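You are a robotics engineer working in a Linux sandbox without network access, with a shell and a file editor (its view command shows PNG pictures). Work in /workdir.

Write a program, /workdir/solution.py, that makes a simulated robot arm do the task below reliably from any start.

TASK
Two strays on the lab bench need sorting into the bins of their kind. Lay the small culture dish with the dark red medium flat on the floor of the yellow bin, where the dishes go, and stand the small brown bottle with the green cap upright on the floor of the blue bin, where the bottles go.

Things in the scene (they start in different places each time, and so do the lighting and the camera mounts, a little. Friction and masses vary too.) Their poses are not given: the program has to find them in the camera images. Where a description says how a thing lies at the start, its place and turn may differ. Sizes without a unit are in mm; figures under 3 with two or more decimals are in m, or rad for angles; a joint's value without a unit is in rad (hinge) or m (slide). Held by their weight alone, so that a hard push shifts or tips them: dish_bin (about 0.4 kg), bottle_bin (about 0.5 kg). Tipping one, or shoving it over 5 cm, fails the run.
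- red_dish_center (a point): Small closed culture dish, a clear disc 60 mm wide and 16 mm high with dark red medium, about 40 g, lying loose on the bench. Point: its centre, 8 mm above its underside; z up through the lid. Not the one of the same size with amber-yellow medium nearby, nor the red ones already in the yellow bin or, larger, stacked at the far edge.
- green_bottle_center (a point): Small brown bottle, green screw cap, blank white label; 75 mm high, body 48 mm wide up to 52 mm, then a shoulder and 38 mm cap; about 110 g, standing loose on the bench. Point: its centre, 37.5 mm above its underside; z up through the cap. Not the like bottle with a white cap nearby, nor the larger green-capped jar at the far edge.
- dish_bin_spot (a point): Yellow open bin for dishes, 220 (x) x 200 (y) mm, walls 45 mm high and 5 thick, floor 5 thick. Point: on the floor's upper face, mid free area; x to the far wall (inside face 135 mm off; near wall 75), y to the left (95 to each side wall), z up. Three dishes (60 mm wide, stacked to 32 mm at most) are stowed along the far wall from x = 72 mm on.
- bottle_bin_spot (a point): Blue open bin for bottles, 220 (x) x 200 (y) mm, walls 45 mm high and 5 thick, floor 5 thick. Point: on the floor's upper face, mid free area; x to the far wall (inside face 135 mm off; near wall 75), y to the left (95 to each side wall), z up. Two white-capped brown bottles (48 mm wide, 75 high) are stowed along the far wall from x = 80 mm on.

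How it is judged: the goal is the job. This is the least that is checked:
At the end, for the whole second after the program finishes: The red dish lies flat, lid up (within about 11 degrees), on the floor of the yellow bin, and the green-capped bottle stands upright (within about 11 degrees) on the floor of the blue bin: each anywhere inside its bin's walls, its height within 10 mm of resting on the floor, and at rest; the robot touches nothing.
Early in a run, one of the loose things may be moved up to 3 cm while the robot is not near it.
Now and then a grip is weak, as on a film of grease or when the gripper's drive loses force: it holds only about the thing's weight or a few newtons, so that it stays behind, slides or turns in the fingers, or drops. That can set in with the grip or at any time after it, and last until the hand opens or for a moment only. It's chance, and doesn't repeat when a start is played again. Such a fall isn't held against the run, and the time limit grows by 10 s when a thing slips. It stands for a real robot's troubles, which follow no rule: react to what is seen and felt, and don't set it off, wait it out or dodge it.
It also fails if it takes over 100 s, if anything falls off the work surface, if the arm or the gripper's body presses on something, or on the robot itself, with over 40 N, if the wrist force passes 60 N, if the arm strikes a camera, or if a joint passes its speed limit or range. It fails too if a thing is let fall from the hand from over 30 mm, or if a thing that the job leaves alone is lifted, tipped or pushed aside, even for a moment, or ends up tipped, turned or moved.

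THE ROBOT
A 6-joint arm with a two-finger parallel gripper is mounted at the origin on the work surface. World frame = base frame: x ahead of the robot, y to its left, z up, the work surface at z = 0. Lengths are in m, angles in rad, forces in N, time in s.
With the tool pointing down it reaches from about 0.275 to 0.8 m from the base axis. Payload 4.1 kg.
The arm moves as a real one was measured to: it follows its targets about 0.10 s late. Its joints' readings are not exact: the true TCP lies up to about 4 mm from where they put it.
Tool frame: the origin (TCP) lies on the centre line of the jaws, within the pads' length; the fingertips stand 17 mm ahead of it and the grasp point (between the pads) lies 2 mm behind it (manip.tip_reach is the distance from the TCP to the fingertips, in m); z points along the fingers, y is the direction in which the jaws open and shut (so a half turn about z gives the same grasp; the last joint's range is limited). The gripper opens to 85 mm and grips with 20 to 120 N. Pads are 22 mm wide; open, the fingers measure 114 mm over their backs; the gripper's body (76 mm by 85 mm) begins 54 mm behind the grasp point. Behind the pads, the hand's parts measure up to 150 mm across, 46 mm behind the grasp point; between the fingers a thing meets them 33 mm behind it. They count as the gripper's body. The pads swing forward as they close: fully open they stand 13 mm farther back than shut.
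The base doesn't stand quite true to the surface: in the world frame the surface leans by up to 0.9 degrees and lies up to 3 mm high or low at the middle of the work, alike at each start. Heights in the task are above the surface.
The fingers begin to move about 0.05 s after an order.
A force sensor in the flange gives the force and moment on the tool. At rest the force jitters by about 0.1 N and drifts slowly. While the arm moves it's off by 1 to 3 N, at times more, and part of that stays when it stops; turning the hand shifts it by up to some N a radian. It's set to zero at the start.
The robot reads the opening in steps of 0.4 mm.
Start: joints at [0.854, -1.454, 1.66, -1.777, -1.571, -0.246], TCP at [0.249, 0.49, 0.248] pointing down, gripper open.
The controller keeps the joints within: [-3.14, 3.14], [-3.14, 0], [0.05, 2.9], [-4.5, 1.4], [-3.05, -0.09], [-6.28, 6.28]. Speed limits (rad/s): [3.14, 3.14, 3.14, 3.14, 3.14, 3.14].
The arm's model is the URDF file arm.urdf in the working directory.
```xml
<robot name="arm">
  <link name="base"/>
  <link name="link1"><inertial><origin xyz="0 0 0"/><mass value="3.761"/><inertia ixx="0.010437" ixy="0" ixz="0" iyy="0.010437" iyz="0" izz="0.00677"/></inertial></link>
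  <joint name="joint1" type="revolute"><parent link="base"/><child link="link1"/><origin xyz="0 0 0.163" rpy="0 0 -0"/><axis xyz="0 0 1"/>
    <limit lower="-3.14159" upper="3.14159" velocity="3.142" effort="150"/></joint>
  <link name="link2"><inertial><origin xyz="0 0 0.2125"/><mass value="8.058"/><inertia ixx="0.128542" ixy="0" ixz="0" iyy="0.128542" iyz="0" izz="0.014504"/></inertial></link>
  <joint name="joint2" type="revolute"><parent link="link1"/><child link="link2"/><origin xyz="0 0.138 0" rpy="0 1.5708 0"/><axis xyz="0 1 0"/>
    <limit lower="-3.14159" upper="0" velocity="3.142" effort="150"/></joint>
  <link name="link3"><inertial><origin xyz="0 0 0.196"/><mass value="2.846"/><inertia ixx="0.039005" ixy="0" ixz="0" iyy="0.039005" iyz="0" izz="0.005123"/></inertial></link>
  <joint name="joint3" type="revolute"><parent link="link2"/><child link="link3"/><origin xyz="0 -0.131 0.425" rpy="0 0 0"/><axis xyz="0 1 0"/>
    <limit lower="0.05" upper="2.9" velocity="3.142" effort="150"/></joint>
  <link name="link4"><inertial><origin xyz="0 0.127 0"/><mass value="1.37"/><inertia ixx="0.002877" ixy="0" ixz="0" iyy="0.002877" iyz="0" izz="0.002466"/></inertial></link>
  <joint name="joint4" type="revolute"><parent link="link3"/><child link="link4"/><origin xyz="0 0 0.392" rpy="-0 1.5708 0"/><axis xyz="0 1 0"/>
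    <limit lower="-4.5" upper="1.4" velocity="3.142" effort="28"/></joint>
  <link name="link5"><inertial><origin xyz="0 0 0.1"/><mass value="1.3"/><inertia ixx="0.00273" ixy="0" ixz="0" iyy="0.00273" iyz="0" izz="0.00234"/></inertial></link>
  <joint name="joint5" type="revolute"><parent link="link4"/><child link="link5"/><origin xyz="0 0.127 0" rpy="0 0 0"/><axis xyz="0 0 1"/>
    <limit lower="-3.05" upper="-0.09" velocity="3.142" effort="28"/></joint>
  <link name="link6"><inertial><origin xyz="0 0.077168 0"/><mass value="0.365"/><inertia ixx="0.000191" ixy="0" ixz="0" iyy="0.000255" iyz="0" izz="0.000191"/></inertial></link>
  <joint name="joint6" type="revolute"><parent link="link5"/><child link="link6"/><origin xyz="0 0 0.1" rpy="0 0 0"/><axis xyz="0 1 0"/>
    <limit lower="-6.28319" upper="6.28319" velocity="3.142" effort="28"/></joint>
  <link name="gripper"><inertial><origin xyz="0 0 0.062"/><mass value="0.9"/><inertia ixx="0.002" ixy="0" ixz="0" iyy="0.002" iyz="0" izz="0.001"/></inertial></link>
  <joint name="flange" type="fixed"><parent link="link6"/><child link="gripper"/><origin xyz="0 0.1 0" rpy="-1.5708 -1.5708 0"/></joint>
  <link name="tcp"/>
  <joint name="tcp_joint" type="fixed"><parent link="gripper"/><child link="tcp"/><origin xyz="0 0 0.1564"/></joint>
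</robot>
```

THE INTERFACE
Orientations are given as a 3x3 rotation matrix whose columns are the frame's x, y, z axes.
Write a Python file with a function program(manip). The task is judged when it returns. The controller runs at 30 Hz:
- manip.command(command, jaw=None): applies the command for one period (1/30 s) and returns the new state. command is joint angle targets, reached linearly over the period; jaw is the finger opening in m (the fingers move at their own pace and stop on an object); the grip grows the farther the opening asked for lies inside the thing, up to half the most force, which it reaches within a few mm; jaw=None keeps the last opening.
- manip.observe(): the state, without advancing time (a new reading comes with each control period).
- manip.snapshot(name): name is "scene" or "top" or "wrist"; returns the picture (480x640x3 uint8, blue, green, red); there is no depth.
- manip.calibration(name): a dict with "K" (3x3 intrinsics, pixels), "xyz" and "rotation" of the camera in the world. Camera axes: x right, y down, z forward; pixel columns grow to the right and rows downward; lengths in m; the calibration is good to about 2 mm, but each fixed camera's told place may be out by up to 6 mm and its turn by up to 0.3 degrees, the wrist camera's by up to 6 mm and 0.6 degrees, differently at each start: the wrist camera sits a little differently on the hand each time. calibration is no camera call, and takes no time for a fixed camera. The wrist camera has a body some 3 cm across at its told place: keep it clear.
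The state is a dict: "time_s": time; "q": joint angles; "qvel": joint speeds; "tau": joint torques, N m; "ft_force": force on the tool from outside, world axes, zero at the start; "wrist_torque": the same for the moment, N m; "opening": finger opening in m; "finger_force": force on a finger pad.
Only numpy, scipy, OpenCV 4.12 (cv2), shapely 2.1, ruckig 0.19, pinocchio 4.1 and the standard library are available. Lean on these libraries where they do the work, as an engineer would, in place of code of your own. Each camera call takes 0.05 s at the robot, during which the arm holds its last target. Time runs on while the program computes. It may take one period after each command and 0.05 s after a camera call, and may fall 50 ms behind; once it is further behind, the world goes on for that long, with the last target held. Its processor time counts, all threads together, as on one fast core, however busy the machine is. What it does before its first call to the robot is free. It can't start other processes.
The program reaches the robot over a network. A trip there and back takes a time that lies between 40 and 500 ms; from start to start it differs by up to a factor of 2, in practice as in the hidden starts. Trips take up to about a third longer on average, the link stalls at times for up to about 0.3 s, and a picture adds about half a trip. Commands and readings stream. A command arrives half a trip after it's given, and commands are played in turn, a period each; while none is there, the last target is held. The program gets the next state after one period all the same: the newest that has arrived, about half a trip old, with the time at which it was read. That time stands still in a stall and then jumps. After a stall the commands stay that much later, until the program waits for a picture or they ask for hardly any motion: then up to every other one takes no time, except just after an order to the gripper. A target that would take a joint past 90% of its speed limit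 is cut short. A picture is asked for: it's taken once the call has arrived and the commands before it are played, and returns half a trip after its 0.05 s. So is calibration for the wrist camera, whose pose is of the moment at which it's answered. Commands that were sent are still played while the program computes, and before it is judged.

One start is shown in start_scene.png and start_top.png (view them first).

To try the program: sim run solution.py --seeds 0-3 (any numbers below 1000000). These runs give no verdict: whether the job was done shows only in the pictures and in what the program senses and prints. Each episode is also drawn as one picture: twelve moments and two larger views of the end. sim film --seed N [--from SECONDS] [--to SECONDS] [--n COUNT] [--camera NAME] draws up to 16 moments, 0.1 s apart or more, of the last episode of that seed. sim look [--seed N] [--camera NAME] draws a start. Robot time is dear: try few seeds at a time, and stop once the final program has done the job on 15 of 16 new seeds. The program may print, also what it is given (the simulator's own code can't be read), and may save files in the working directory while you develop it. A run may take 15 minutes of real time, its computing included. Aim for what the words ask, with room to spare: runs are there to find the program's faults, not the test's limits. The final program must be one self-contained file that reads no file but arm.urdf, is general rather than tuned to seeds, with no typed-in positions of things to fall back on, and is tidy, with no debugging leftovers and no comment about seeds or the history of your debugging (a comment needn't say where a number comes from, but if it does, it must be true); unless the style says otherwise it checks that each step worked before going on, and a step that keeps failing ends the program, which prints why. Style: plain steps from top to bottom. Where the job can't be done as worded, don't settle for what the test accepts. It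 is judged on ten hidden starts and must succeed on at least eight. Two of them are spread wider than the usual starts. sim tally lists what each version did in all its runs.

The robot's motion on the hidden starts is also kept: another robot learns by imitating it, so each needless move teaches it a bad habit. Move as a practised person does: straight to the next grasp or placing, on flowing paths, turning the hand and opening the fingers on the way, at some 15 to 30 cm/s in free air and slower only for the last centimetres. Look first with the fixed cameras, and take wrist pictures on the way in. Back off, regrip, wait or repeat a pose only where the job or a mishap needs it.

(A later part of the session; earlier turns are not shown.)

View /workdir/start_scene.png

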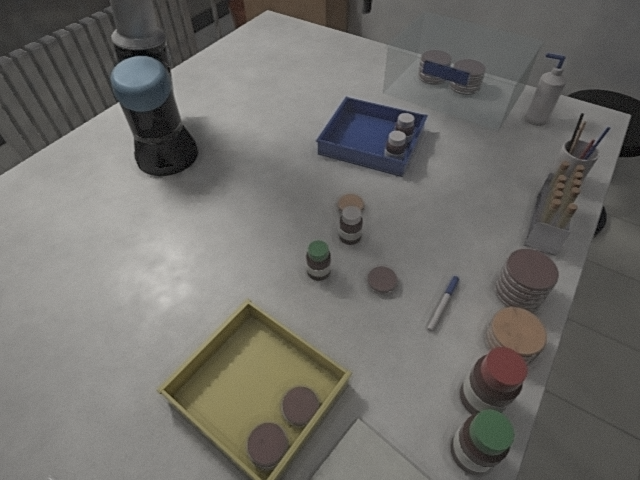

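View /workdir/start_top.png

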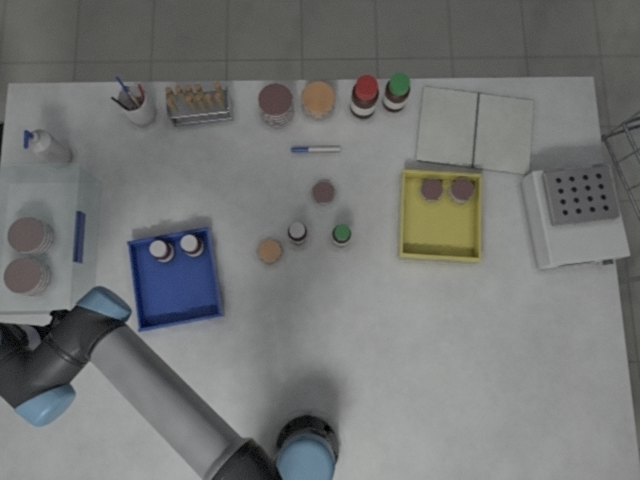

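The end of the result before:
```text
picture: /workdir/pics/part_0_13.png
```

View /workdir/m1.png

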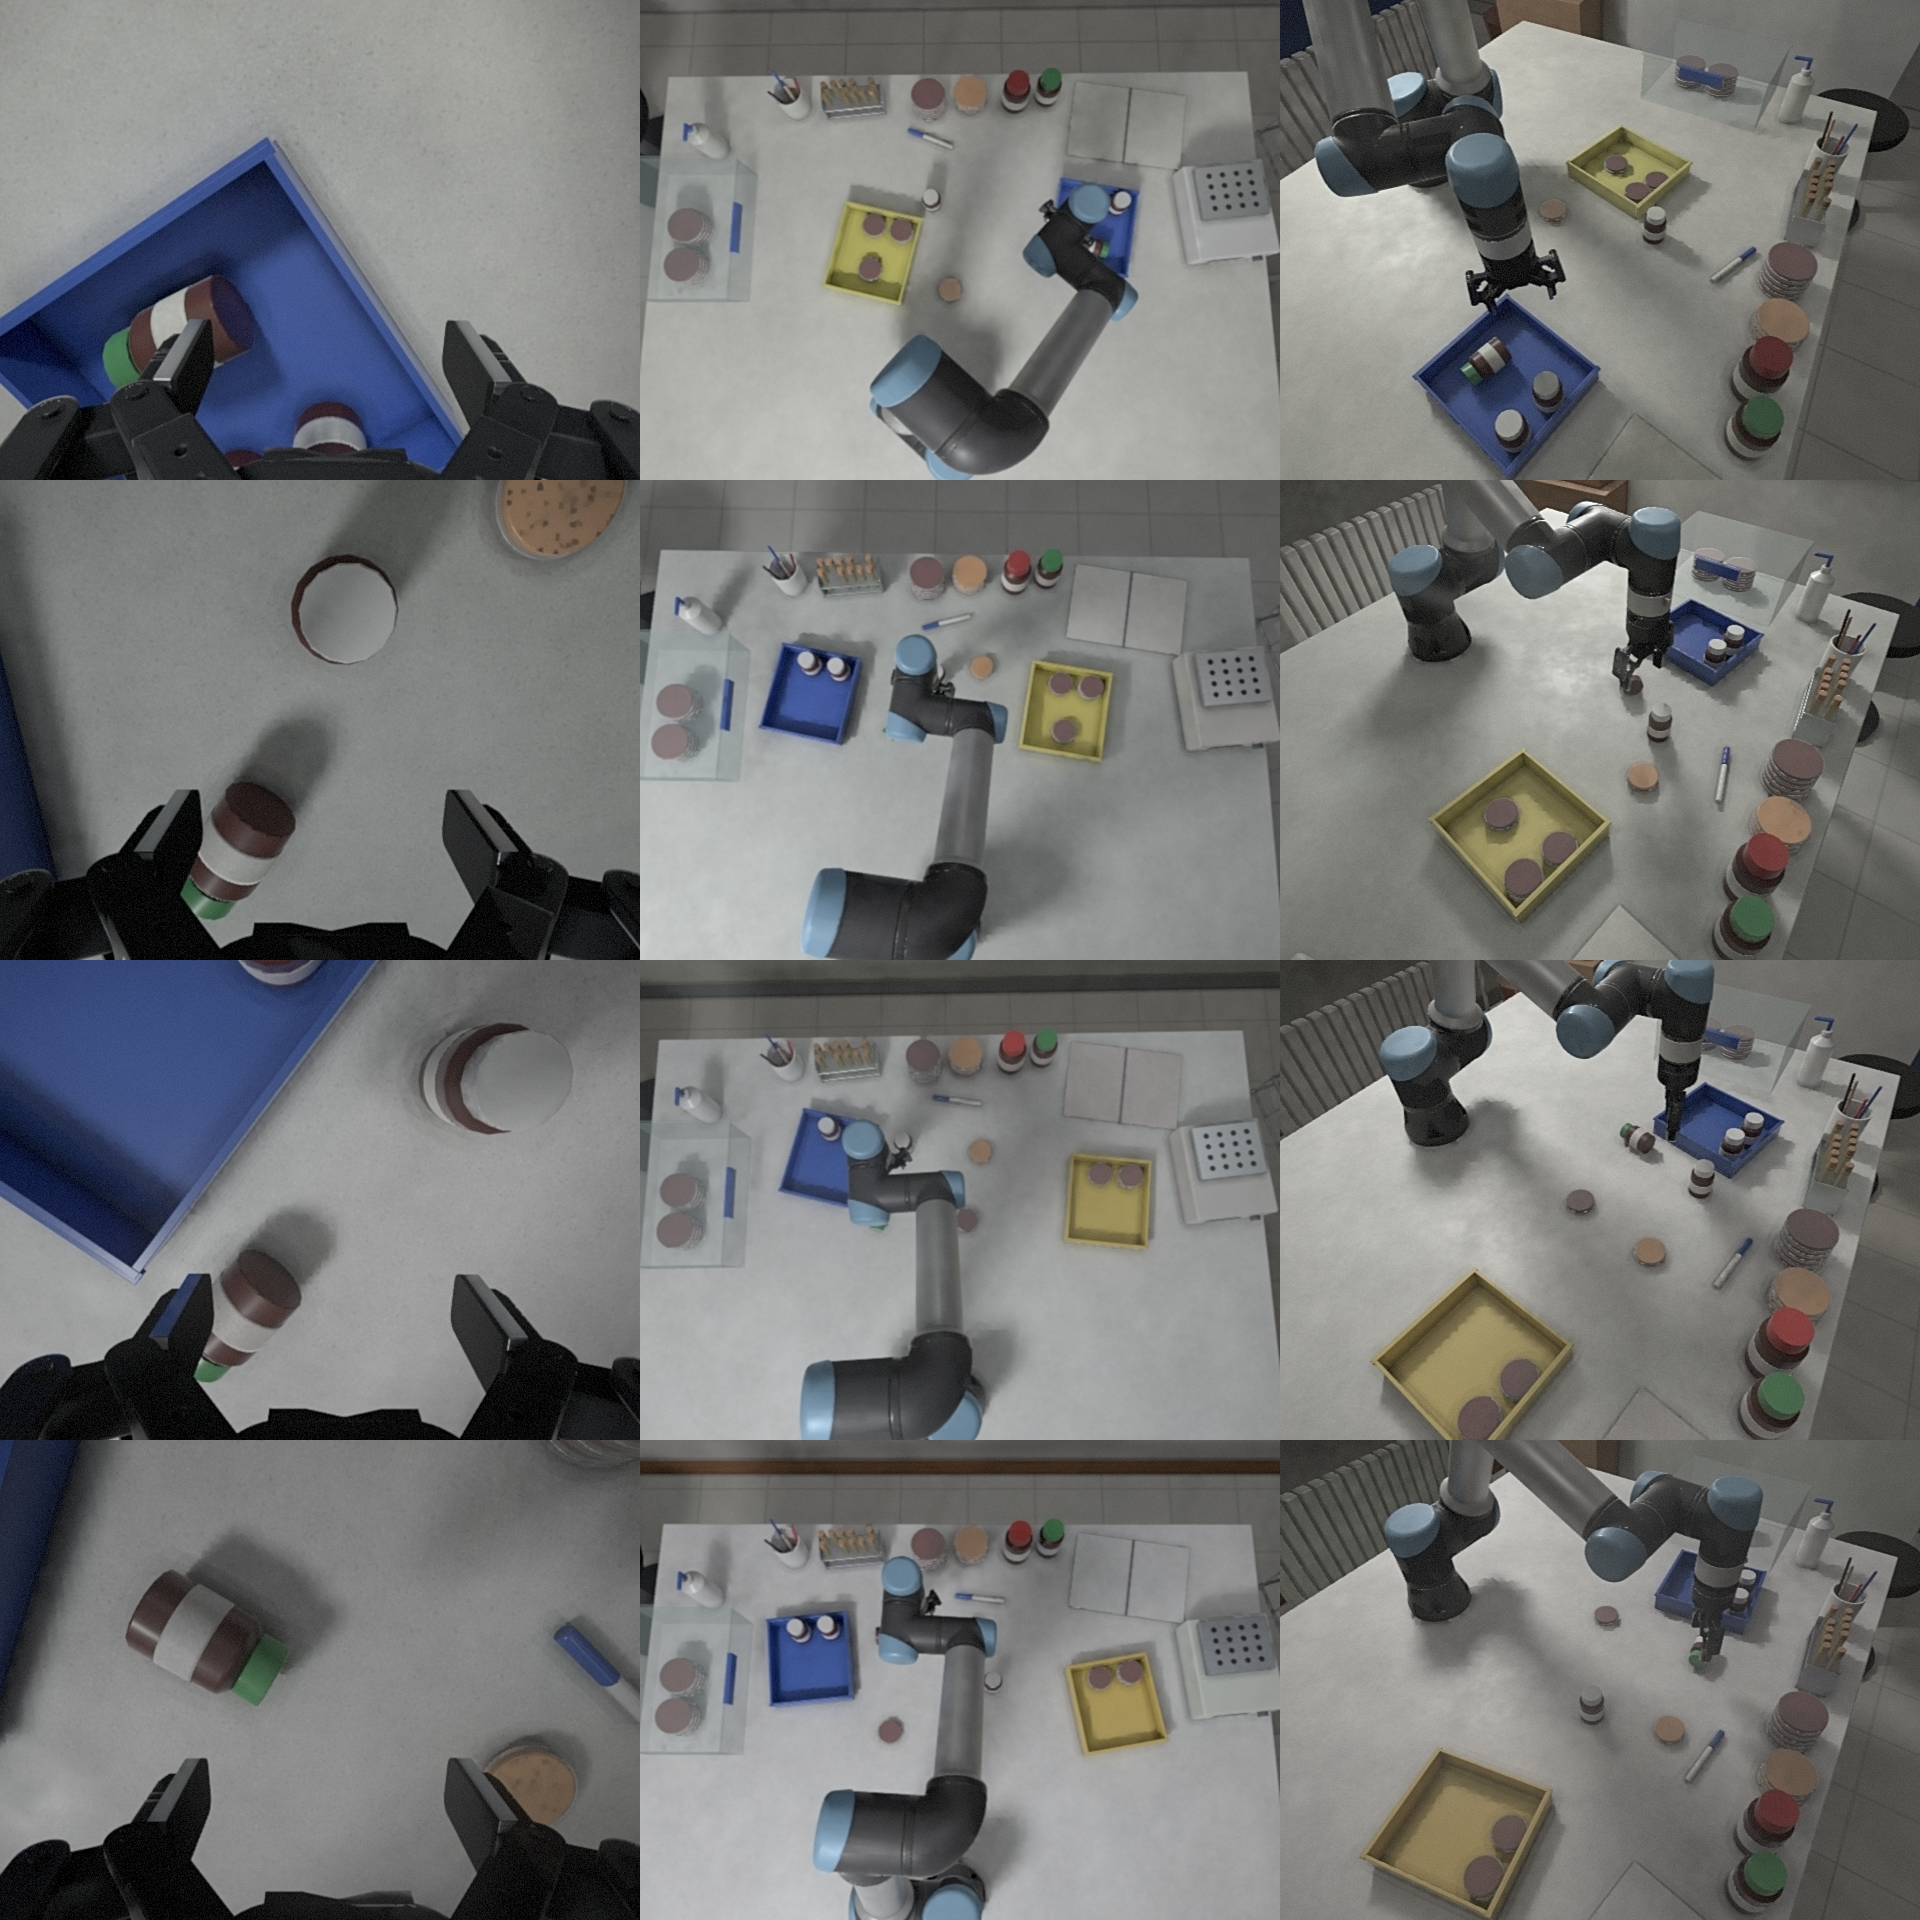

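```bash
cd /workdir; python3 - <<'E'
s=open('solution.py').read()
def rep(a,b):
    global s
    assert s.count(a)==1,a
    s=s.replace(a,b)
def between(a,b,new):
    global s
    i=s.index(a);j=s.index(b,i) if b else len(s)
    s=s[:i]+new+s[j:]
rep("from dataclasses import dataclass\n","from dataclasses import dataclass\nfrom itertools import combinations\n")
rep("at tilt 0 the fingers point straight down.","at tilt 0 the fingers point straight down,\nand a positive tilt leans the hand towards its camera's side.")
rep("TRIES = 4","LYING_GRIP = 0.046      # a toppled bottle is gripped this far from its base\nTRIES = 6")
between("    def __post_init__","@dataclass\nclass Stray",'''    @property
    def outline(self):
        return self.area(-0.110, 0.110, 0.100)

    @property
    def stowed(self):
        """The strip along the far wall that is taken already."""
        return self.area(0.045, 0.105, 0.095)

    @property
    def spot(self):
        return self.centre - 0.030 * heading(self.yaw)


''')
rep('''    stowed: bool = False
''','''    toppled: float = None   # if it lies on its side, the direction its cap points in
    in_bin: bool = False


@dataclass
class Scene:
    bins: list
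    strays: list
    obstacles: dict         # name -> points along the thing's upper edge
    aligned: bool = False   # with the wrist camera
''')
between("    def sample(","    def blobs",'''    def project(self, points):
        pixels = (points - self.xyz) @ self.to_pixels.T
        return pixels[..., :2] / pixels[..., 2:]

    def sample(self, channel, xy, z):
        """A channel's values at a grid of world points."""
        pixels = np.float32(self.project(np.dstack([xy, np.full(xy.shape[:2], z)])))
        unseen = float(np.median(channel[::16, ::16]))
        return cv2.remap(channel, pixels, None, cv2.INTER_LINEAR, borderValue=unseen)

''')
rep("def find_bin(",'''def find_green_patch(view):
    """The largest patch that may be part of the bottle's cap: its blob and rough place, or None."""
    for blob in view.blobs("green", 0.1):
        shape = view.shape(blob, 0.03)
        if 0.0001 < shape.area < 0.003 and in_reach(middle(shape)):
            return blob, middle(shape)
    return None


def find_toppled_bottle(view, cap, cap_xy, bins):
    """Fit a lying bottle's outline to its cap and two brown patches: centre and cap direction, or None."""
    around = np.linspace(0, 2 * np.pi, 24, endpoint=False)
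    rings = np.vstack([np.c_[np.full(24, along), radius * heading(around).T]
                       for along, radius in ((-0.0375, 0.024), (0.0145, 0.024), (0.0375, 0.019))])
    z = floor_z(cap_xy, bins) + 0.024

    def extents(pixels):
        return (pixels @ heading(around)).max(axis=0)

    def misfit(guess, seen):
        x, y, angle = guess
        return extents(view.project(rings @ pin.rpy.rpyToMatrix(0, 0, angle).T + [x, y, z])) - seen

    browns = [blob for blob in view.blobs("red", 0.08)
              if np.linalg.norm(middle(view.shape(blob, 0.03)) - cap_xy) < 0.085]
    fits = []
    for pair in combinations(browns[:5], 2):
        way = view.to_world(np.vstack(pair), z).mean(axis=0) - cap_xy
        angle = np.arctan2(-way[1], -way[0])
        fits.append(least_squares(misfit, [*(cap_xy - 0.03 * heading(angle)), angle], x_scale=[1, 1, 30],
                                  args=[extents(np.vstack([cap, *pair]))], max_nfev=20))
    best = min(fits, key=lambda fit: fit.cost, default=None)
    if best is None or np.sqrt(np.mean(best.fun ** 2)) > 4:
        return None
    return best.x[:2], best.x[2]


def find_bin(''')
between("def roomy_pose","def arch",'''def arm_fits(pose, bins):
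    """Whether the arm reaches a tilted pose with its wrist high and clear of the bench's cluttered ends."""
    swing = np.arctan2(pose[1], pose[0]) - 0.25
    try:
        q = joints_for(pose, np.array([swing, -1.3, 1.8, -2.07, -1.57, swing - pose[3]]))
    except Failure:
        return False
    wrist = np.array([DATA.oMi[joint].translation for joint in (4, 5, 6)])
    right, left = sorted(b.centre[1] for b in bins)
    return (np.all((MODEL.lowerPositionLimit + 0.35 < q) & (q < MODEL.upperPositionLimit - 0.3))
            and wrist[:, 2].min() > 0.15 and right - 0.12 < wrist[2, 1] < left + 0.06)


def roomiest(poses, yaw, boxes, points, enough):
    """The pose that leaves the descending hand enough room for the least turn, and its room."""
    if not poses:
        raise Failure("the arm has no posture in which to stand the bottle up")
    poses = np.array(poses)
    lifts = (0, 0.02, 0.04, 0.06) if poses[:, 4].any() else (0,)
    room = np.min([clearance(poses + [0, 0, lift, 0, 0], boxes, points) for lift in lifts], axis=0)
    best = np.argmax(np.minimum(room, enough) - 0.004 * np.abs(poses[:, 3] - yaw))
    return poses[best], room[best]


def all_round(xy, z, yaw, tilt=0.0):
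    """The poses at one place, in steps of 5 degrees from the present yaw."""
    yaws = yaw + np.radians(np.arange(-360, 361, 5))
    return [np.array([*xy, z, turned, tilt]) for turned in yaws if abs(turned) < 3.3]


def grasp_poses(stray, bins, yaw):
    """From above; a toppled bottle with the hand leaning over its cap, ready to turn it upright."""
    floor = floor_z(stray.xy, bins)
    if stray.toppled is None:
        return all_round(stray.xy, floor + stray.grip_height, yaw)
    xy = stray.xy + (LYING_GRIP - stray.height / 2) * heading(stray.toppled)
    poses = [np.array([*xy, floor + stray.width / 2 + 0.002, stray.toppled + n * np.pi, lean * (-1) ** n])
             for lean in np.radians([42, 50, 35, 28]) for n in range(-2, 3)]
    return [pose for pose in poses if abs(pose[3]) < 3.3 and arm_fits(pose, bins)]


def best_grasp(stray, scene, yaw, enough=0.03):
    return roomiest(grasp_poses(stray, scene.bins, yaw), yaw, hand_boxes(stray),
                    points_of(scene.obstacles, but=stray), enough)


''')
between("def in_best_order","# ---------------------------------------------------------------- moving",'''def in_best_order(scene, start):
    """The strays in the order with the shorter way, unless one hems the other in."""
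    def cost(order):
        first, second = order
        stops = [start[:2], first.xy, first.bin.spot, second.xy, second.bin.spot]
        _, room = best_grasp(first, scene, start[3])
        return np.linalg.norm(np.diff(stops, axis=0), axis=1).sum() + 50 * max(0, 0.028 - room)

    return min(scene.strays, scene.strays[::-1], key=cost)


''')
rep("        q = q + np.linalg.solve(pin.computeFrameJacobian(MODEL, DATA, q, TCP), error)","        q = q + np.linalg.solve(pin.computeFrameJacobian(MODEL, DATA, q, TCP), error).clip(-0.4, 0.4)")
between('    obstacles = find_obstacles(views["top"], bins)',None,'''    scene = Scene(bins, strays, find_obstacles(views["top"], bins))
    for stray in strays:
        note_stray(stray, scene, need(stray.name, lambda view: find_stray(view, stray, bins)))
    return scene


def note_stray(stray, scene, xy, toppled=None):
    stray.xy, stray.toppled = xy, toppled
    stray.in_bin = toppled is None and inside(stray.bin.outline.buffer(-0.4 * stray.width), xy)
    scene.obstacles[stray.name] = rim(disc(xy, stray.width), stray.height + BIN_FLOOR * stray.in_bin)


def align(scene, offset):
    """Take the top camera's offset out of the scene. A large offset means the stray was moved instead."""
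    if scene.aligned or np.linalg.norm(offset) > 0.014:
        return
    scene.aligned = True
    for b in scene.bins:
        b.centre = b.centre + offset
    for points in scene.obstacles.values():
        points[:, :2] += offset
    for stray in scene.strays:
        note_stray(stray, scene, stray.xy if stray.in_bin else stray.xy + offset)


def go_over(arm, stray, scene):
    """Leave whatever is between the fingers and come over the stray, turned to grasp it."""
    grasp_pose, _ = best_grasp(stray, scene, arm.pose[3])
    hover = np.array([*stray.xy, HOVER, grasp_pose[3], 0])
    points = np.vstack(list(scene.obstacles.values()))
    close_by = np.linalg.norm(points[:, :2] - arm.pose[:2], axis=1) < 0.045
    clear = raised(arm.pose, points[close_by, 2].max(initial=0) + 0.02)
    arm.follow(arch(clear, hover, hand_boxes(stray), points),
               jaw=lambda pose: OPEN if pose[2] > min(clear[2], HOVER) - 0.005 else arm.jaw)


def locate(arm, stray, scene, first_look):
    """Find the stray with the wrist camera. False if it doesn't show whole."""
    view = arm.look()
    xy, toppled = find_stray(view, stray, scene.bins, within=0.2), None
    if xy is None and stray.colour == "green" and (patch := find_green_patch(view)):
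        xy, toppled = find_toppled_bottle(view, *patch, scene.bins) or (None, None)
    if xy is None:
        return False
    if first_look:
        align(scene, xy - stray.xy)
    note_lookalikes(view, open_bench(disc(xy, 0.30), scene.bins), scene.obstacles)
    note_stray(stray, scene, xy, toppled)
    return True


def search(arm, stray, scene):
    """Get a rough place for a lost stray from any camera, if need be with the hand raised."""
    for height in (HOVER, 0.28):
        arm.follow(raised(arm.pose, height))
        for camera in ("wrist", "top", "scene"):
            view = arm.look() if camera == "wrist" else fixed_view(arm.manip, camera)
            xy = find_stray(view, stray, scene.bins)
            if xy is None and stray.colour == "green" and (patch := find_green_patch(view)):
                xy = patch[1]
            if xy is not None:
                note_stray(stray, scene, xy)
                return
    raise Failure(f"no camera shows the {stray.name} where it could be picked up")


def grasp(arm, stray, scene):
    """Go down and close the fingers. True if they hold something of the stray's width firmly."""
    pose, room = best_grasp(stray, scene, arm.pose[3], enough=0.018)
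    if room < 0.002:
        raise Failure(f"there is no room for the hand around the {stray.name}")
    arm.jaw = stray.width + JAW_PLAY
    arm.follow(descent(arm.pose, pose, aligned_at=0.095), speed=0.18)
    arm.jaw = stray.width - FIRM
    firm = arm.wait(1.5, until=lambda: arm.state["finger_force"] > 12
                    and abs(arm.state["opening"] - stray.width) < 0.003)
    if not firm:
        print(f"No firm grip on the {stray.name}.")
    return firm


def way_to_bin(arm, stray, scene):
    """The path from the grasp to the bin's floor; a toppled bottle gets a quarter turn on the way."""
    boxes, points = hand_boxes(stray, holding=True), points_of(scene.obstacles, but=stray)
    spot, (yaw, tilt) = stray.bin.spot, arm.pose[3:]
    floor = bench_z(spot) + BIN_FLOOR
    if stray.toppled is None:
        poses, straight = all_round(spot, floor + stray.grip_height, yaw), 0.012
    else:
        poses = all_round(spot, floor + LYING_GRIP, yaw, tilt - np.sign(tilt) * np.pi / 2)
        poses, straight = [pose for pose in poses if arm_fits(pose, scene.bins)], 0.09
    goal, _ = roomiest(poses, yaw, boxes, points, enough=0.022)
    path = arch(raised(arm.pose, arm.pose[2] + straight), raised(goal, goal[2] + straight), boxes, points)
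    return np.vstack([path, goal])


def carry(arm, stray, scene):
    """Take the stray to its bin and set it down. True if it stayed in the grip and met the floor."""
    path = way_to_bin(arm, stray, scene)
    goal, loads = path[-1, :3], []

    def ease_before_landing(pose):
        if np.linalg.norm(pose[:3] - goal) < 0.02 <= np.linalg.norm(arm.pose[:3] - goal):
            return arm.jaw + np.clip((arm.state["finger_force"] - EASED) / GRIP_RATE, 0, 0.8 * FIRM)
        return arm.jaw

    def lost():
        loads.append(arm.state["ft_force"][2])
        stray.xy = arm.position()[:2]
        return arm.state["finger_force"] < 1 and arm.state["opening"] < stray.width - 0.0012

    if not arm.follow(path, jaw=ease_before_landing, abort=lost):
        print(f"The {stray.name} slipped out of the fingers.")
        return False
    stray.xy = stray.bin.spot
    return touch_down(arm, stray, free_load=np.median(loads[-15:]))


def touch_down(arm, stray, free_load):
    """Creep down until the floor pushes back, never ordering much beyond the newest reading."""
    lowest = arm.pose[2] - 0.0035
    for _ in range(round(2 / DT)):
        if arm.state["ft_force"][2] - free_load > 4:
            return arm.state["finger_force"] > 2
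        if arm.position()[2] < lowest + 0.0005:
            break
        z = max(arm.pose[2] - 0.006 * DT, arm.position()[2] - 0.001, lowest)
        arm.step(np.r_[arm.pose[:2], min(z, arm.pose[2]), arm.pose[3:]])
    print(f"The {stray.name} wasn't felt to touch down.")
    return False


def release(arm, stray):
    arm.jaw = stray.width + JAW_PLAY
    arm.wait(0.15)


def stow(arm, stray, scene):
    """Bring one stray into its bin, looking for it afresh after any mishap."""
    for attempt in range(TRIES):
        go_over(arm, stray, scene)
        if not locate(arm, stray, scene, first_look=attempt == 0):
            search(arm, stray, scene)
            continue
        if stray.in_bin:
            return
        if np.linalg.norm(stray.xy - arm.pose[:2]) > 0.055:
            continue
        placed = grasp(arm, stray, scene) and carry(arm, stray, scene)
        release(arm, stray)
        note_stray(stray, scene, stray.xy)
        if placed:
            return
    raise Failure(f"the {stray.name} isn't in its bin after {TRIES} tries")


def seen_in_bin(arm, stray, scene):
    """Check by camera that the stray is flat or upright where it was put."""
    below = np.linalg.norm(stray.xy - arm.pose[:2]) < 0.1
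    for camera in ("wrist", "scene") if below else ("top", "scene"):
        view = arm.look() if camera == "wrist" else fixed_view(arm.manip, camera)
        if find_stray(view, stray, scene.bins, within=0.025) is not None:
            return True
    return False


def rise(arm):
    """Lift the hand clear of the bin, ending with the fingers pointing down."""
    clear = raised(arm.pose, HOVER)
    arm.follow([clear, np.r_[clear[:4], 0]])


def program(manip):
    try:
        scene = survey(manip)
        arm = Arm(manip)
        to_do = in_best_order(scene, arm.pose)
        for _ in range(2):
            for stray in to_do:
                stow(arm, stray, scene)
            rise(arm)
            to_do = [stray for stray in to_do if not seen_in_bin(arm, stray, scene)]
            if not to_do:
                print("Done: both strays are in their bins.")
                return
        raise Failure(f"the {to_do[0].name} doesn't show the right way up in its bin")
    except Failure as why:
        print(f"Stopped: {why}.")
''')
open('solution.py','w').write(s)
t=open('dbg_tail.py').read().replace("yaw={np.degrees(arm.pose[3]):.0f}","yaw,tilt={np.degrees(arm.pose[3:]).round()} top={stray.toppled and round(np.degrees(stray.toppled))}").replace("'release',","'search',")
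open('dbg_tail.py','w').write(t)
E
cat > t9.py <<'E'
exec(open('solution.py').read().replace("    if best is None or np.sq","    print('  rms',best and np.sqrt(np.mean(best.fun**2)).round(1),len(browns))\n    if best is None or np.sq"))
import pickle,sys
for f in sys.argv[1:]:
  L,P,V=pickle.load(open(f'data/run_{f}.pkl','rb'));bins=[find_bin(View(*V[0]),c,0) for c in('yellow','blue')]
  for im,c in V[-4:]:
    v=View(im,c);p=find_green_patch(v);print(f,c['xyz'].round(2),p and p[1])
    if p and c['xyz'][2]<.5:print('  ',find_toppled_bottle(v,*p,bins))
E
python3 t9.py 86611 72633 57555 64569
```

```text
86611 [ 0.47 -0.1   0.24] [ 0.51024106 -0.2034406 ]
  rms None 1
   None
86611 [ 0.43 -0.2   0.24] [ 0.45317512 -0.38414697]
  rms 5.4 3
   None
86611 [ 0.25 -0.02  1.39] [ 0.4483893  -0.37299677]
86611 [ 0.79 -0.51  0.72] [ 0.45809833 -0.37950318]
72633 [ 0.6  -0.07  0.24] [ 0.54275439 -0.14447093]
  rms None 1
   None
72633 [0.62 0.05 0.24] [0.45721349 0.16681295]
  rms 4.6 3
   None
72633 [ 0.25 -0.01  1.36] None
72633 [ 0.82 -0.5   0.69] None
57555 [0.56 0.07 0.24] [ 0.51617154 -0.02103084]
  rms 14.0 2
   None
57555 [0.61 0.2  0.24] [0.42147431 0.18514321]
  rms 6.5 2
   None
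57555 [ 0.26 -0.01  1.39] None
57555 [ 0.78 -0.5   0.69] [0.42352552 0.18272829]
64569 [ 0.78 -0.49  0.73] [0.63342771 0.13877061]
64569 [0.71 0.15 0.24] [0.63907212 0.13594683]
  rms 4.2 3
   None
64569 [ 0.27 -0.01  1.37] None
64569 [ 0.78 -0.49  0.73] [0.62956426 0.13574529]
```

```bash
cd /workdir; cat > t9.py <<'E'
exec(open('solution.py').read().replace("    if best is None or np.sq","""    if best is not None:
        print('  rms',np.sqrt(np.mean(best.fun**2)).round(1),best.x,best.fun.round())
        for u in view.project(rings @ pin.rpy.rpyToMatrix(0, 0, best.x[2]).T + [*best.x[:2], z]):cv2.circle(IM,tuple(u.astype(int)),1,(0,255,255),-1)
        cv2.polylines(IM,[cap]+browns,True,(255,0,255))
    if best is None or np.sq"""))
import pickle,sys
R=[]
for f in sys.argv[1:]:
  L,P,V=pickle.load(open(f'data/run_{f}.pkl','rb'));bins=[find_bin(View(*V[0]),c,0) for c in('yellow','blue')]
  im,c=V[-3];IM=im.copy();v=View(im,c);find_toppled_bottle(v,*find_green_patch(v),bins);R.append(cv2.resize(IM[100:460,60:340],None,fx=1.7,fy=1.7))
cv2.imwrite('m1.png',np.hstack(R))
E
python3 t9.py 86611 72633 57555 64569
```

View /workdir/m1.png

```text
  rms 5.4 [ 0.4652425  -0.34857197 -1.83328796] [ 7.  7.  5.  2.  0. 11.  9.  6.  4.  4.  5.  5.  5.  4.  4.  4.  6.  4.
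  5.  5.  4.  4.  5.  5.]
  rms 4.6 [0.47835085 0.1353814  2.34694792] [ 4.  4.  3.  1.  5. 13.  7.  3.  1.  1.  1.  2.  4.  5.  7.  4.  4.  5.
  4.  3.  3.  2.  2.  3.]
  rms 6.5 [0.45972072 0.18045304 3.03236204] [ 6.  4.  1. 11. 13. 10.  8.  2. -1. -1.  1.  5.  9. 13.  6.  8.  6.  4.
  3.  2.  3.  5.  5.  5.]
  rms 4.2 [ 0.63566476  0.16343701 -1.51840387] [4. 3. 3. 4. 4. 4. 4. 3. 6. 6. 6. 4. 3. 1. 0. 1. 3. 5. 6. 6. 4. 2. 3. 4.]
```

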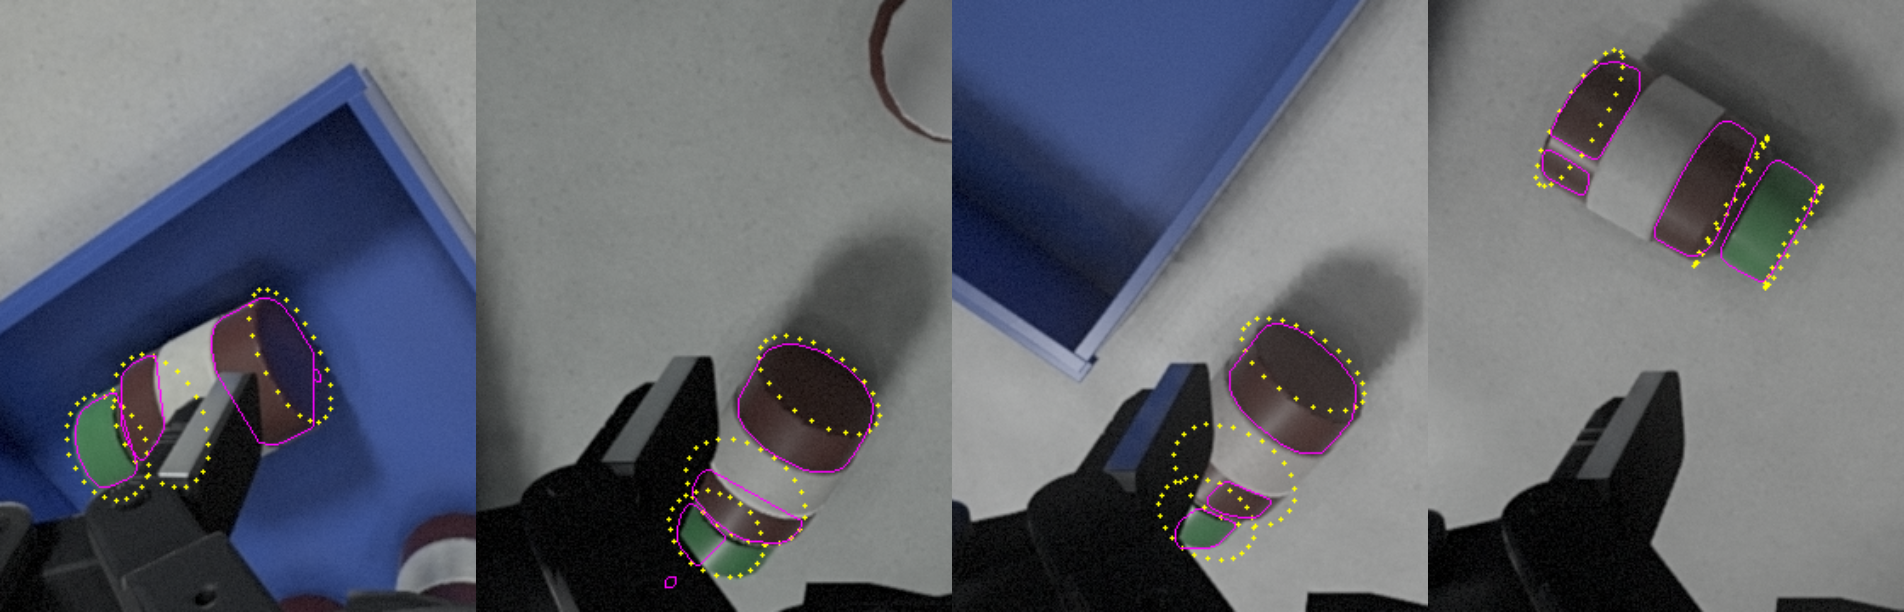

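```bash
cd /workdir; python3 - <<'E'
s=open('solution.py').read()
def rep(a,b):
    global s
    assert s.count(a)==1,a
    s=s.replace(a,b)
rep("The largest patch that may be part of the bottle's cap: its blob and rough place, or None.","The rough place of the largest patch that may be part of the bottle's cap, or None.")
rep("return blob, middle(shape)","return middle(shape)")
rep('''def find_toppled_bottle(view, cap, cap_xy, bins):
    """Fit a lying bottle's outline to its cap and two brown patches: centre and cap direction, or None."""
''','''def find_toppled_bottle(view, bins):
    """Fit a lying bottle's outline to its green and brown patches: centre and cap direction, or None."""
    cap_xy = find_green_patch(view)
    if cap_xy is None:
        return None
''')
i=s.index("    browns = [");j=s.index("    best = min(fits")
s=s[:i]+'''    def patches(colour, within):
        return [blob for blob in view.blobs(colour, 0.09)
                if np.linalg.norm(middle(view.shape(blob, 0.03)) - cap_xy) < within][:5]

    greens, browns, fits = patches("green", 0.03), patches("red", 0.085), []
    for body in [*combinations(browns, 2), *combinations(browns, 3)]:
        way = cap_xy - view.to_world(np.vstack(body), z).mean(axis=0)
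        angle = np.arctan2(way[1], way[0])
        seen = extents(np.vstack([*greens, *body])) + 3     # the colours stop short of the edge
        fits.append(least_squares(misfit, [*(cap_xy - 0.03 * heading(angle)), angle],
                                  x_scale=[1, 1, 30], args=[seen], max_nfev=20))
'''+s[j:]
rep("best.fun ** 2)) > 4","best.fun ** 2)) > 5")
rep(''' and (patch := find_green_patch(view)):
        xy, toppled = find_toppled_bottle(view, *patch, scene.bins)''',''':
        xy, toppled = find_toppled_bottle(view, scene.bins)''')
rep(''' and (patch := find_green_patch(view)):
                xy = patch[1]''',''':
                xy = find_green_patch(view)''')
rep("arm.pose[:2]) > 0.055:\n            continue","arm.pose[:2]) > (0.055 if stray.toppled is None else 0.03):\n            continue        # seen too far aside for a true grasp")
open('solution.py','w').write(s)
E
cat solution.py dbg_tail.py drop_tail.py > drop.py; sim run drop.py --seeds 11-14
```

```text
seed 11: stopped at 16.87 s: the force at the wrist passed 60 N (16.87 s, 0.08 s of it while the program computed)
  peaks (forces smoothed over 0.04 s; joint_speed as a share of its limit): {'wrist_N': 65.32, 'joint_speed': 0.32}
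  printed:
    3.7 locate red True d=[ 13. -25.] z=114.1 yaw,tilt=[28.  0.] top=None op=85.0 ff=0.0 Fmax=2
    5.5 grasp red True d=[0. 0.] z=16.0 yaw,tilt=[28.  0.] top=None op=58.6 ff=28.9 Fmax=12
    DROP at 0.31 dist to spot 0.163
    The red dish slipped out of the fingers.
    7.5 locate red True d=[ 1. -1.] z=113.8 yaw,tilt=[27.  0.] top=None op=85.0 ff=0.0 Fmax=1
    9.2 grasp red True d=[0. 0.] z=16.0 yaw,tilt=[27.  0.] top=None op=58.6 ff=31.3 Fmax=11
    11.2 touch_down red True d=[0. 0.] z=20.8 yaw,tilt=[22.  0.] top=None op=59.4 ff=10.0 Fmax=7
    13.8 locate green True d=[ 9. -3.] z=112.1 yaw,tilt=[57.  0.] top=None op=85.0 ff=0.0 Fmax=1
    15.3 grasp green True d=[0. 0.] z=48.0 yaw,tilt=[57.  0.] top=None op=46.7 ff=34.7 Fmax=8
    DROP at 0.86 dist to spot 0.022
seed 12: ran (31.89 s, 0.09 s of it while the program computed)
  peaks (forces smoothed over 0.04 s; joint_speed as a share of its limit): {'wrist_N': 9.01, 'joint_speed': 0.78}
  printed:
    3.9 locate red True d=[ 1. -8.] z=113.8 yaw,tilt=[63.  0.] top=None op=85.0 ff=0.0 Fmax=2
    5.7 grasp red True d=[0. 0.] z=16.0 yaw,tilt=[63.  0.] top=None op=58.6 ff=28.8 Fmax=14
    DROP at 0.17 dist to spot 0.223
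    The red dish slipped out of the fingers.
    8.3 locate red True d=[-10.  22.] z=112.8 yaw,tilt=[45.  0.] top=None op=85.0 ff=0.0 Fmax=2
    10.1 grasp red True d=[0. 0.] z=16.0 yaw,tilt=[45.  0.] top=None op=58.6 ff=28.9 Fmax=12
    The red dish wasn't felt to touch down.
    13.3 touch_down red False d=[0. 0.] z=17.5 yaw,tilt=[25.  0.] top=None op=59.7 ff=6.2 Fmax=2
    14.6 locate red True d=[-0.  0.] z=110.9 yaw,tilt=[20.  0.] top=None op=85.0 ff=0.0 Fmax=2
    16.3 locate green True d=[3. 2.] z=112.6 yaw,tilt=[45.  0.] top=None op=85.0 ff=0.0 Fmax=1
    17.9 grasp green True d=[0. 0.] z=48.0 yaw,tilt=[45.  0.] top=None op=47.5 ff=12.5 Fmax=12
    DROP at 0.23 dist to spot 0.377
    The green-capped bottle slipped out of the fingers.
    20.9 locate green True d=[-72.  67.] z=114.2 yaw,tilt=[21.  0.] top=140 op=85.0 ff=0.0 Fmax=2
    22.8 locate green True d=[-2.  1.] z=115.0 yaw,tilt=[-40.   0.] top=139 op=85.0 ff=0.0 Fmax=2
    25.1 grasp green True d=[0. 0.] z=26.1 yaw,tilt=[-41. -42.] top=139 op=46.7 ff=32.3 Fmax=3
    28.2 touch_down green True d=[0. 0.] z=51.0 yaw,tilt=[-126.   48.] top=139 op=47.5 ff=3.4 Fmax=7
    29.7 seen_in_bin red True d=[0. 0.] z=117.8 yaw,tilt=[-126.    0.] top=None op=68.2 ff=0.0 Fmax=0
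    30.1 seen_in_bin green True d=[0. 0.] z=117.8 yaw,tilt=[-126.    0.] top=None op=68.2 ff=0.0 Fmax=2
    Done: both strays are in their bins.
    data/run_72633.pkl
seed 13: ran (11.84 s, 0.1 s of it while the program computed)
  peaks (forces smoothed over 0.04 s; joint_speed as a share of its limit): {'wrist_N': 5.32, 'joint_speed': 0.46}
  printed:
    3.9 locate green True d=[-4. -5.] z=114.0 yaw,tilt=[63.  0.] top=None op=85.0 ff=0.0 Fmax=1
    5.6 grasp green True d=[0. 0.] z=48.0 yaw,tilt=[63.  0.] top=None op=46.7 ff=30.6 Fmax=6
    DROP at 0.35 dist to spot 0.228
    The green-capped bottle slipped out of the fingers.
    8.4 locate green True d=[-72.  66.] z=115.6 yaw,tilt=[25.  0.] top=162 op=85.0 ff=0.0 Fmax=2
    10.1 locate green True d=[-4. -0.] z=116.3 yaw,tilt=[-18.   0.] top=164 op=85.0 ff=0.0 Fmax=4
    Stopped: there is no room for the hand around the green-capped bottle.
    data/run_57555.pkl
seed 14: ran (11.01 s, 0.1 s of it while the program computed)
  peaks (forces smoothed over 0.04 s; joint_speed as a share of its limit): {'wrist_N': 47.14, 'joint_speed': 0.28}
  printed:
    4.1 locate green True d=[ 4. -5.] z=115.5 yaw,tilt=[63.  0.] top=None op=85.0 ff=0.0 Fmax=1
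    5.8 grasp green True d=[0. 0.] z=48.0 yaw,tilt=[63.  0.] top=None op=46.7 ff=31.9 Fmax=5
    DROP at 0.9 dist to spot 0.026
    The green-capped bottle slipped out of the fingers.
    9.2 locate green True d=[-53.  70.] z=117.7 yaw,tilt=[23.  0.] top=134 op=85.0 ff=0.0 Fmax=1
    Stopped: the arm has no posture in which to stand the bottle up.
    data/run_64569.pkl
seed 11 drawn, picture: /workdir/pics/film_25_11.png
seed 12 drawn, picture: /workdir/pics/film_25_12.png
seed 13 drawn, picture: /workdir/pics/film_25_13.png
seed 14 drawn, picture: /workdir/pics/film_25_14.png
4 run
```

View /workdir/pics/film_25_12.png

```bash
cd /workdir; python3 t8.py 57555 64569; sim film --seed 11 --from 16.1 --to 16.87 --n 8 --camera wrist; python3 t6.py data/run_64569.pkl 160 200 2;  python3 t6.py data/run_72633.pkl 286 335 3
```

View /workdir/m1.png

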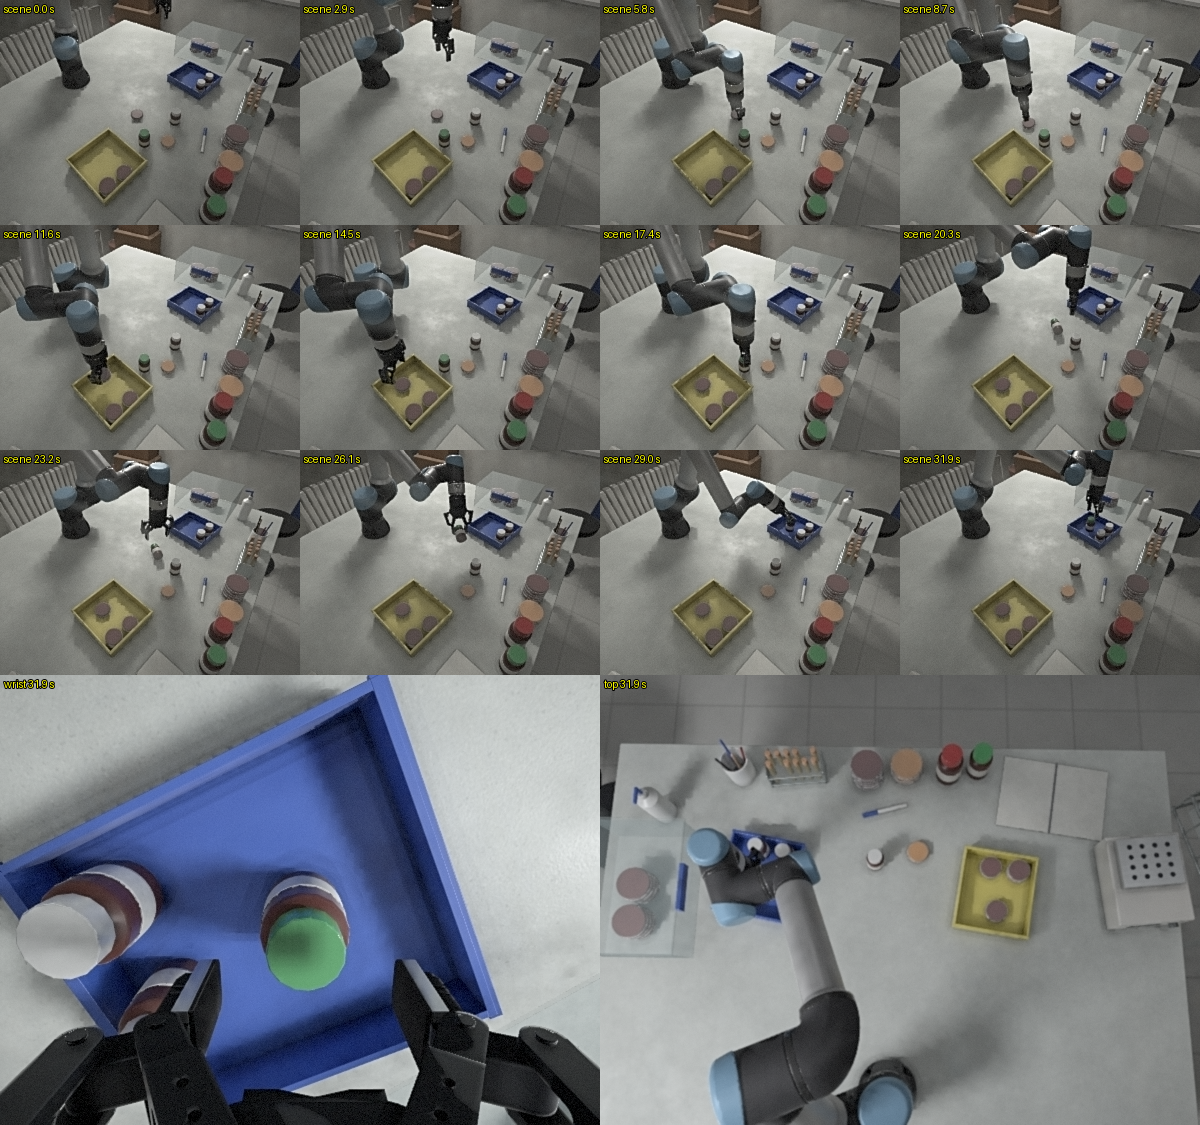

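```text
picture: /workdir/pics/part_1_11.png
160 6.77 [638. 238. 162.] v=0.27 j=46.0 z=140.1 op=46.7 ff=32.7 [-0.3  0.7 -1. ]
162 6.83 [628. 253. 162.] v=0.27 j=46.0 z=148.4 op=46.7 ff=32.7 [-0.7  0.1 -3. ]
164 6.90 [619. 268. 161.] v=0.27 j=46.0 z=154.3 op=46.7 ff=32.7 [-0.4 -0.1 -2.7]
166 6.97 [609. 283. 159.] v=0.27 j=46.0 z=158.2 op=46.7 ff=32.7 [-0.5  1.2 -1.2]
168 7.03 [600. 297. 156.] v=0.27 j=46.0 z=160.5 op=46.7 ff=32.7 [-0.   0.5 -2.7]
170 7.10 [591. 311. 150.] v=0.27 j=46.0 z=161.6 op=46.7 ff=32.7 [-0.5  0.6 -1.1]
172 7.17 [582. 325. 143.] v=0.27 j=46.0 z=161.6 op=46.7 ff=32.7 [ 0.7 -0.9 -1.8]
174 7.23 [574. 337. 132.] v=0.27 j=46.0 z=160.5 op=46.7 ff=32.7 [ 0.1  0.6 -2. ]
176 7.30 [568. 347. 119.] v=0.26 j=49.0 z=158.2 op=46.7 ff=32.7 [-1.1 -0.6 -0.1]
178 7.36 [564. 354. 105.] v=0.24 j=49.0 z=155.0 op=46.7 ff=32.7 [ 0.1  0.5 -0.5]
180 7.42 [561. 358.  92.] v=0.21 j=46.0 z=149.4 op=46.7 ff=32.7 [-0.1 -0.8 -1.3]
182 7.50 [560. 360.  79.] v=0.18 j=46.0 z=140.4 op=46.7 ff=32.7 [-1.3 -0.3  0.6]
184 7.57 [559. 361.  69.] v=0.14 j=46.0 z=129.5 op=49.0 ff=0.0 [-0.9  1.   0.1]
186 7.62 [559. 361.  61.] v=0.11 j=46.0 z=118.4 op=49.0 ff=0.0 [-1.5  2.2  0.1]
188 7.70 [559. 361.  56.] v=0.08 j=46.0 z=102.9 op=47.5 ff=0.0 [ 0.1  0.3 -0.5]
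190 7.77 [559. 361.  52.] v=0.04 j=46.0 z=89.7 op=46.0 ff=0.0 [-1.1  0.7 -0.2]
192 7.83 [559. 361.  51.] v=0.02 j=46.0 z=78.0 op=46.0 ff=0.0 [-0.8  1.1 -0.4]
194 7.90 [559. 361.  51.] v=0.01 j=46.0 z=68.3 op=46.0 ff=0.0 [-0.5  0.2  0.2]
196 7.97 [559. 361.  50.] v=0.00 j=46.0 z=60.9 op=46.0 ff=9.9 [ 0.1 -6.2 22.6]
198 8.03 [559. 361.  50.] v=0.00 j=68.0 z=56.3 op=46.0 ff=18.1 [ 2.7 -2.5 33.7]
288 11.21 [ 463. -257.   86.] v=0.26 j=58.0 z=96.4 op=59.7 ff=6.1 [ 0.1 -0.2 -0.8]
291 11.31 [ 466. -277.   73.] v=0.23 j=58.0 z=96.2 op=59.7 ff=6.1 [-1.1  2.  -1.1]
294 11.42 [ 467. -288.   56.] v=0.18 j=58.0 z=92.4 op=59.7 ff=6.1 [-0.7  1.6 -0.8]
297 11.52 [ 468. -291.   42.] v=0.13 j=58.0 z=84.1 op=59.7 ff=6.1 [ 0.2 -0.2  1.5]
300 11.61 [ 468. -292.   32.] v=0.09 j=58.0 z=72.0 op=59.7 ff=6.1 [-0.4  0.3  0.8]
303 11.72 [ 468. -292.   26.] v=0.04 j=58.0 z=54.8 op=59.7 ff=6.1 [-0.6  0.9  0.3]
306 11.81 [ 468. -292.   25.] v=0.00 j=58.0 z=41.8 op=59.7 ff=6.1 [-0.3  0.9 -1.1]
309 11.91 [ 468. -292.   25.] v=0.00 j=58.0 z=31.8 op=59.7 ff=6.1 [-0.4  2.  -1. ]
312 12.02 [ 468. -292.   25.] v=0.00 j=58.0 z=26.5 op=59.7 ff=6.1 [ 0.4  0.5 -0.7]
315 12.12 [ 468. -292.   25.] v=0.01 j=58.0 z=25.2 op=59.7 ff=6.2 [-0.8  1.3  0.5]
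318 12.22 [ 468. -292.   24.] v=0.01 j=58.0 z=25.1 op=59.7 ff=6.2 [-0.3  0.7  0.4]
321 12.32 [ 468. -292.   24.] v=0.00 j=58.0 z=25.0 op=59.7 ff=6.2 [-0.5  1.   0.8]
324 12.42 [ 468. -292.   24.] v=0.00 j=58.0 z=24.6 op=59.7 ff=6.2 [-0.7  1.1  0.5]
327 12.51 [ 468. -292.   23.] v=0.00 j=58.0 z=24.2 op=59.7 ff=6.2 [-0.4  1.   0.7]
330 12.62 [ 468. -292.   23.] v=0.00 j=58.0 z=24.1 op=59.7 ff=6.2 [-0.7  1.2  0.6]
333 12.72 [ 468. -292.   23.] v=0.00 j=58.0 z=23.8 op=59.7 ff=6.2 [-0.9  1.5  0.2]
```

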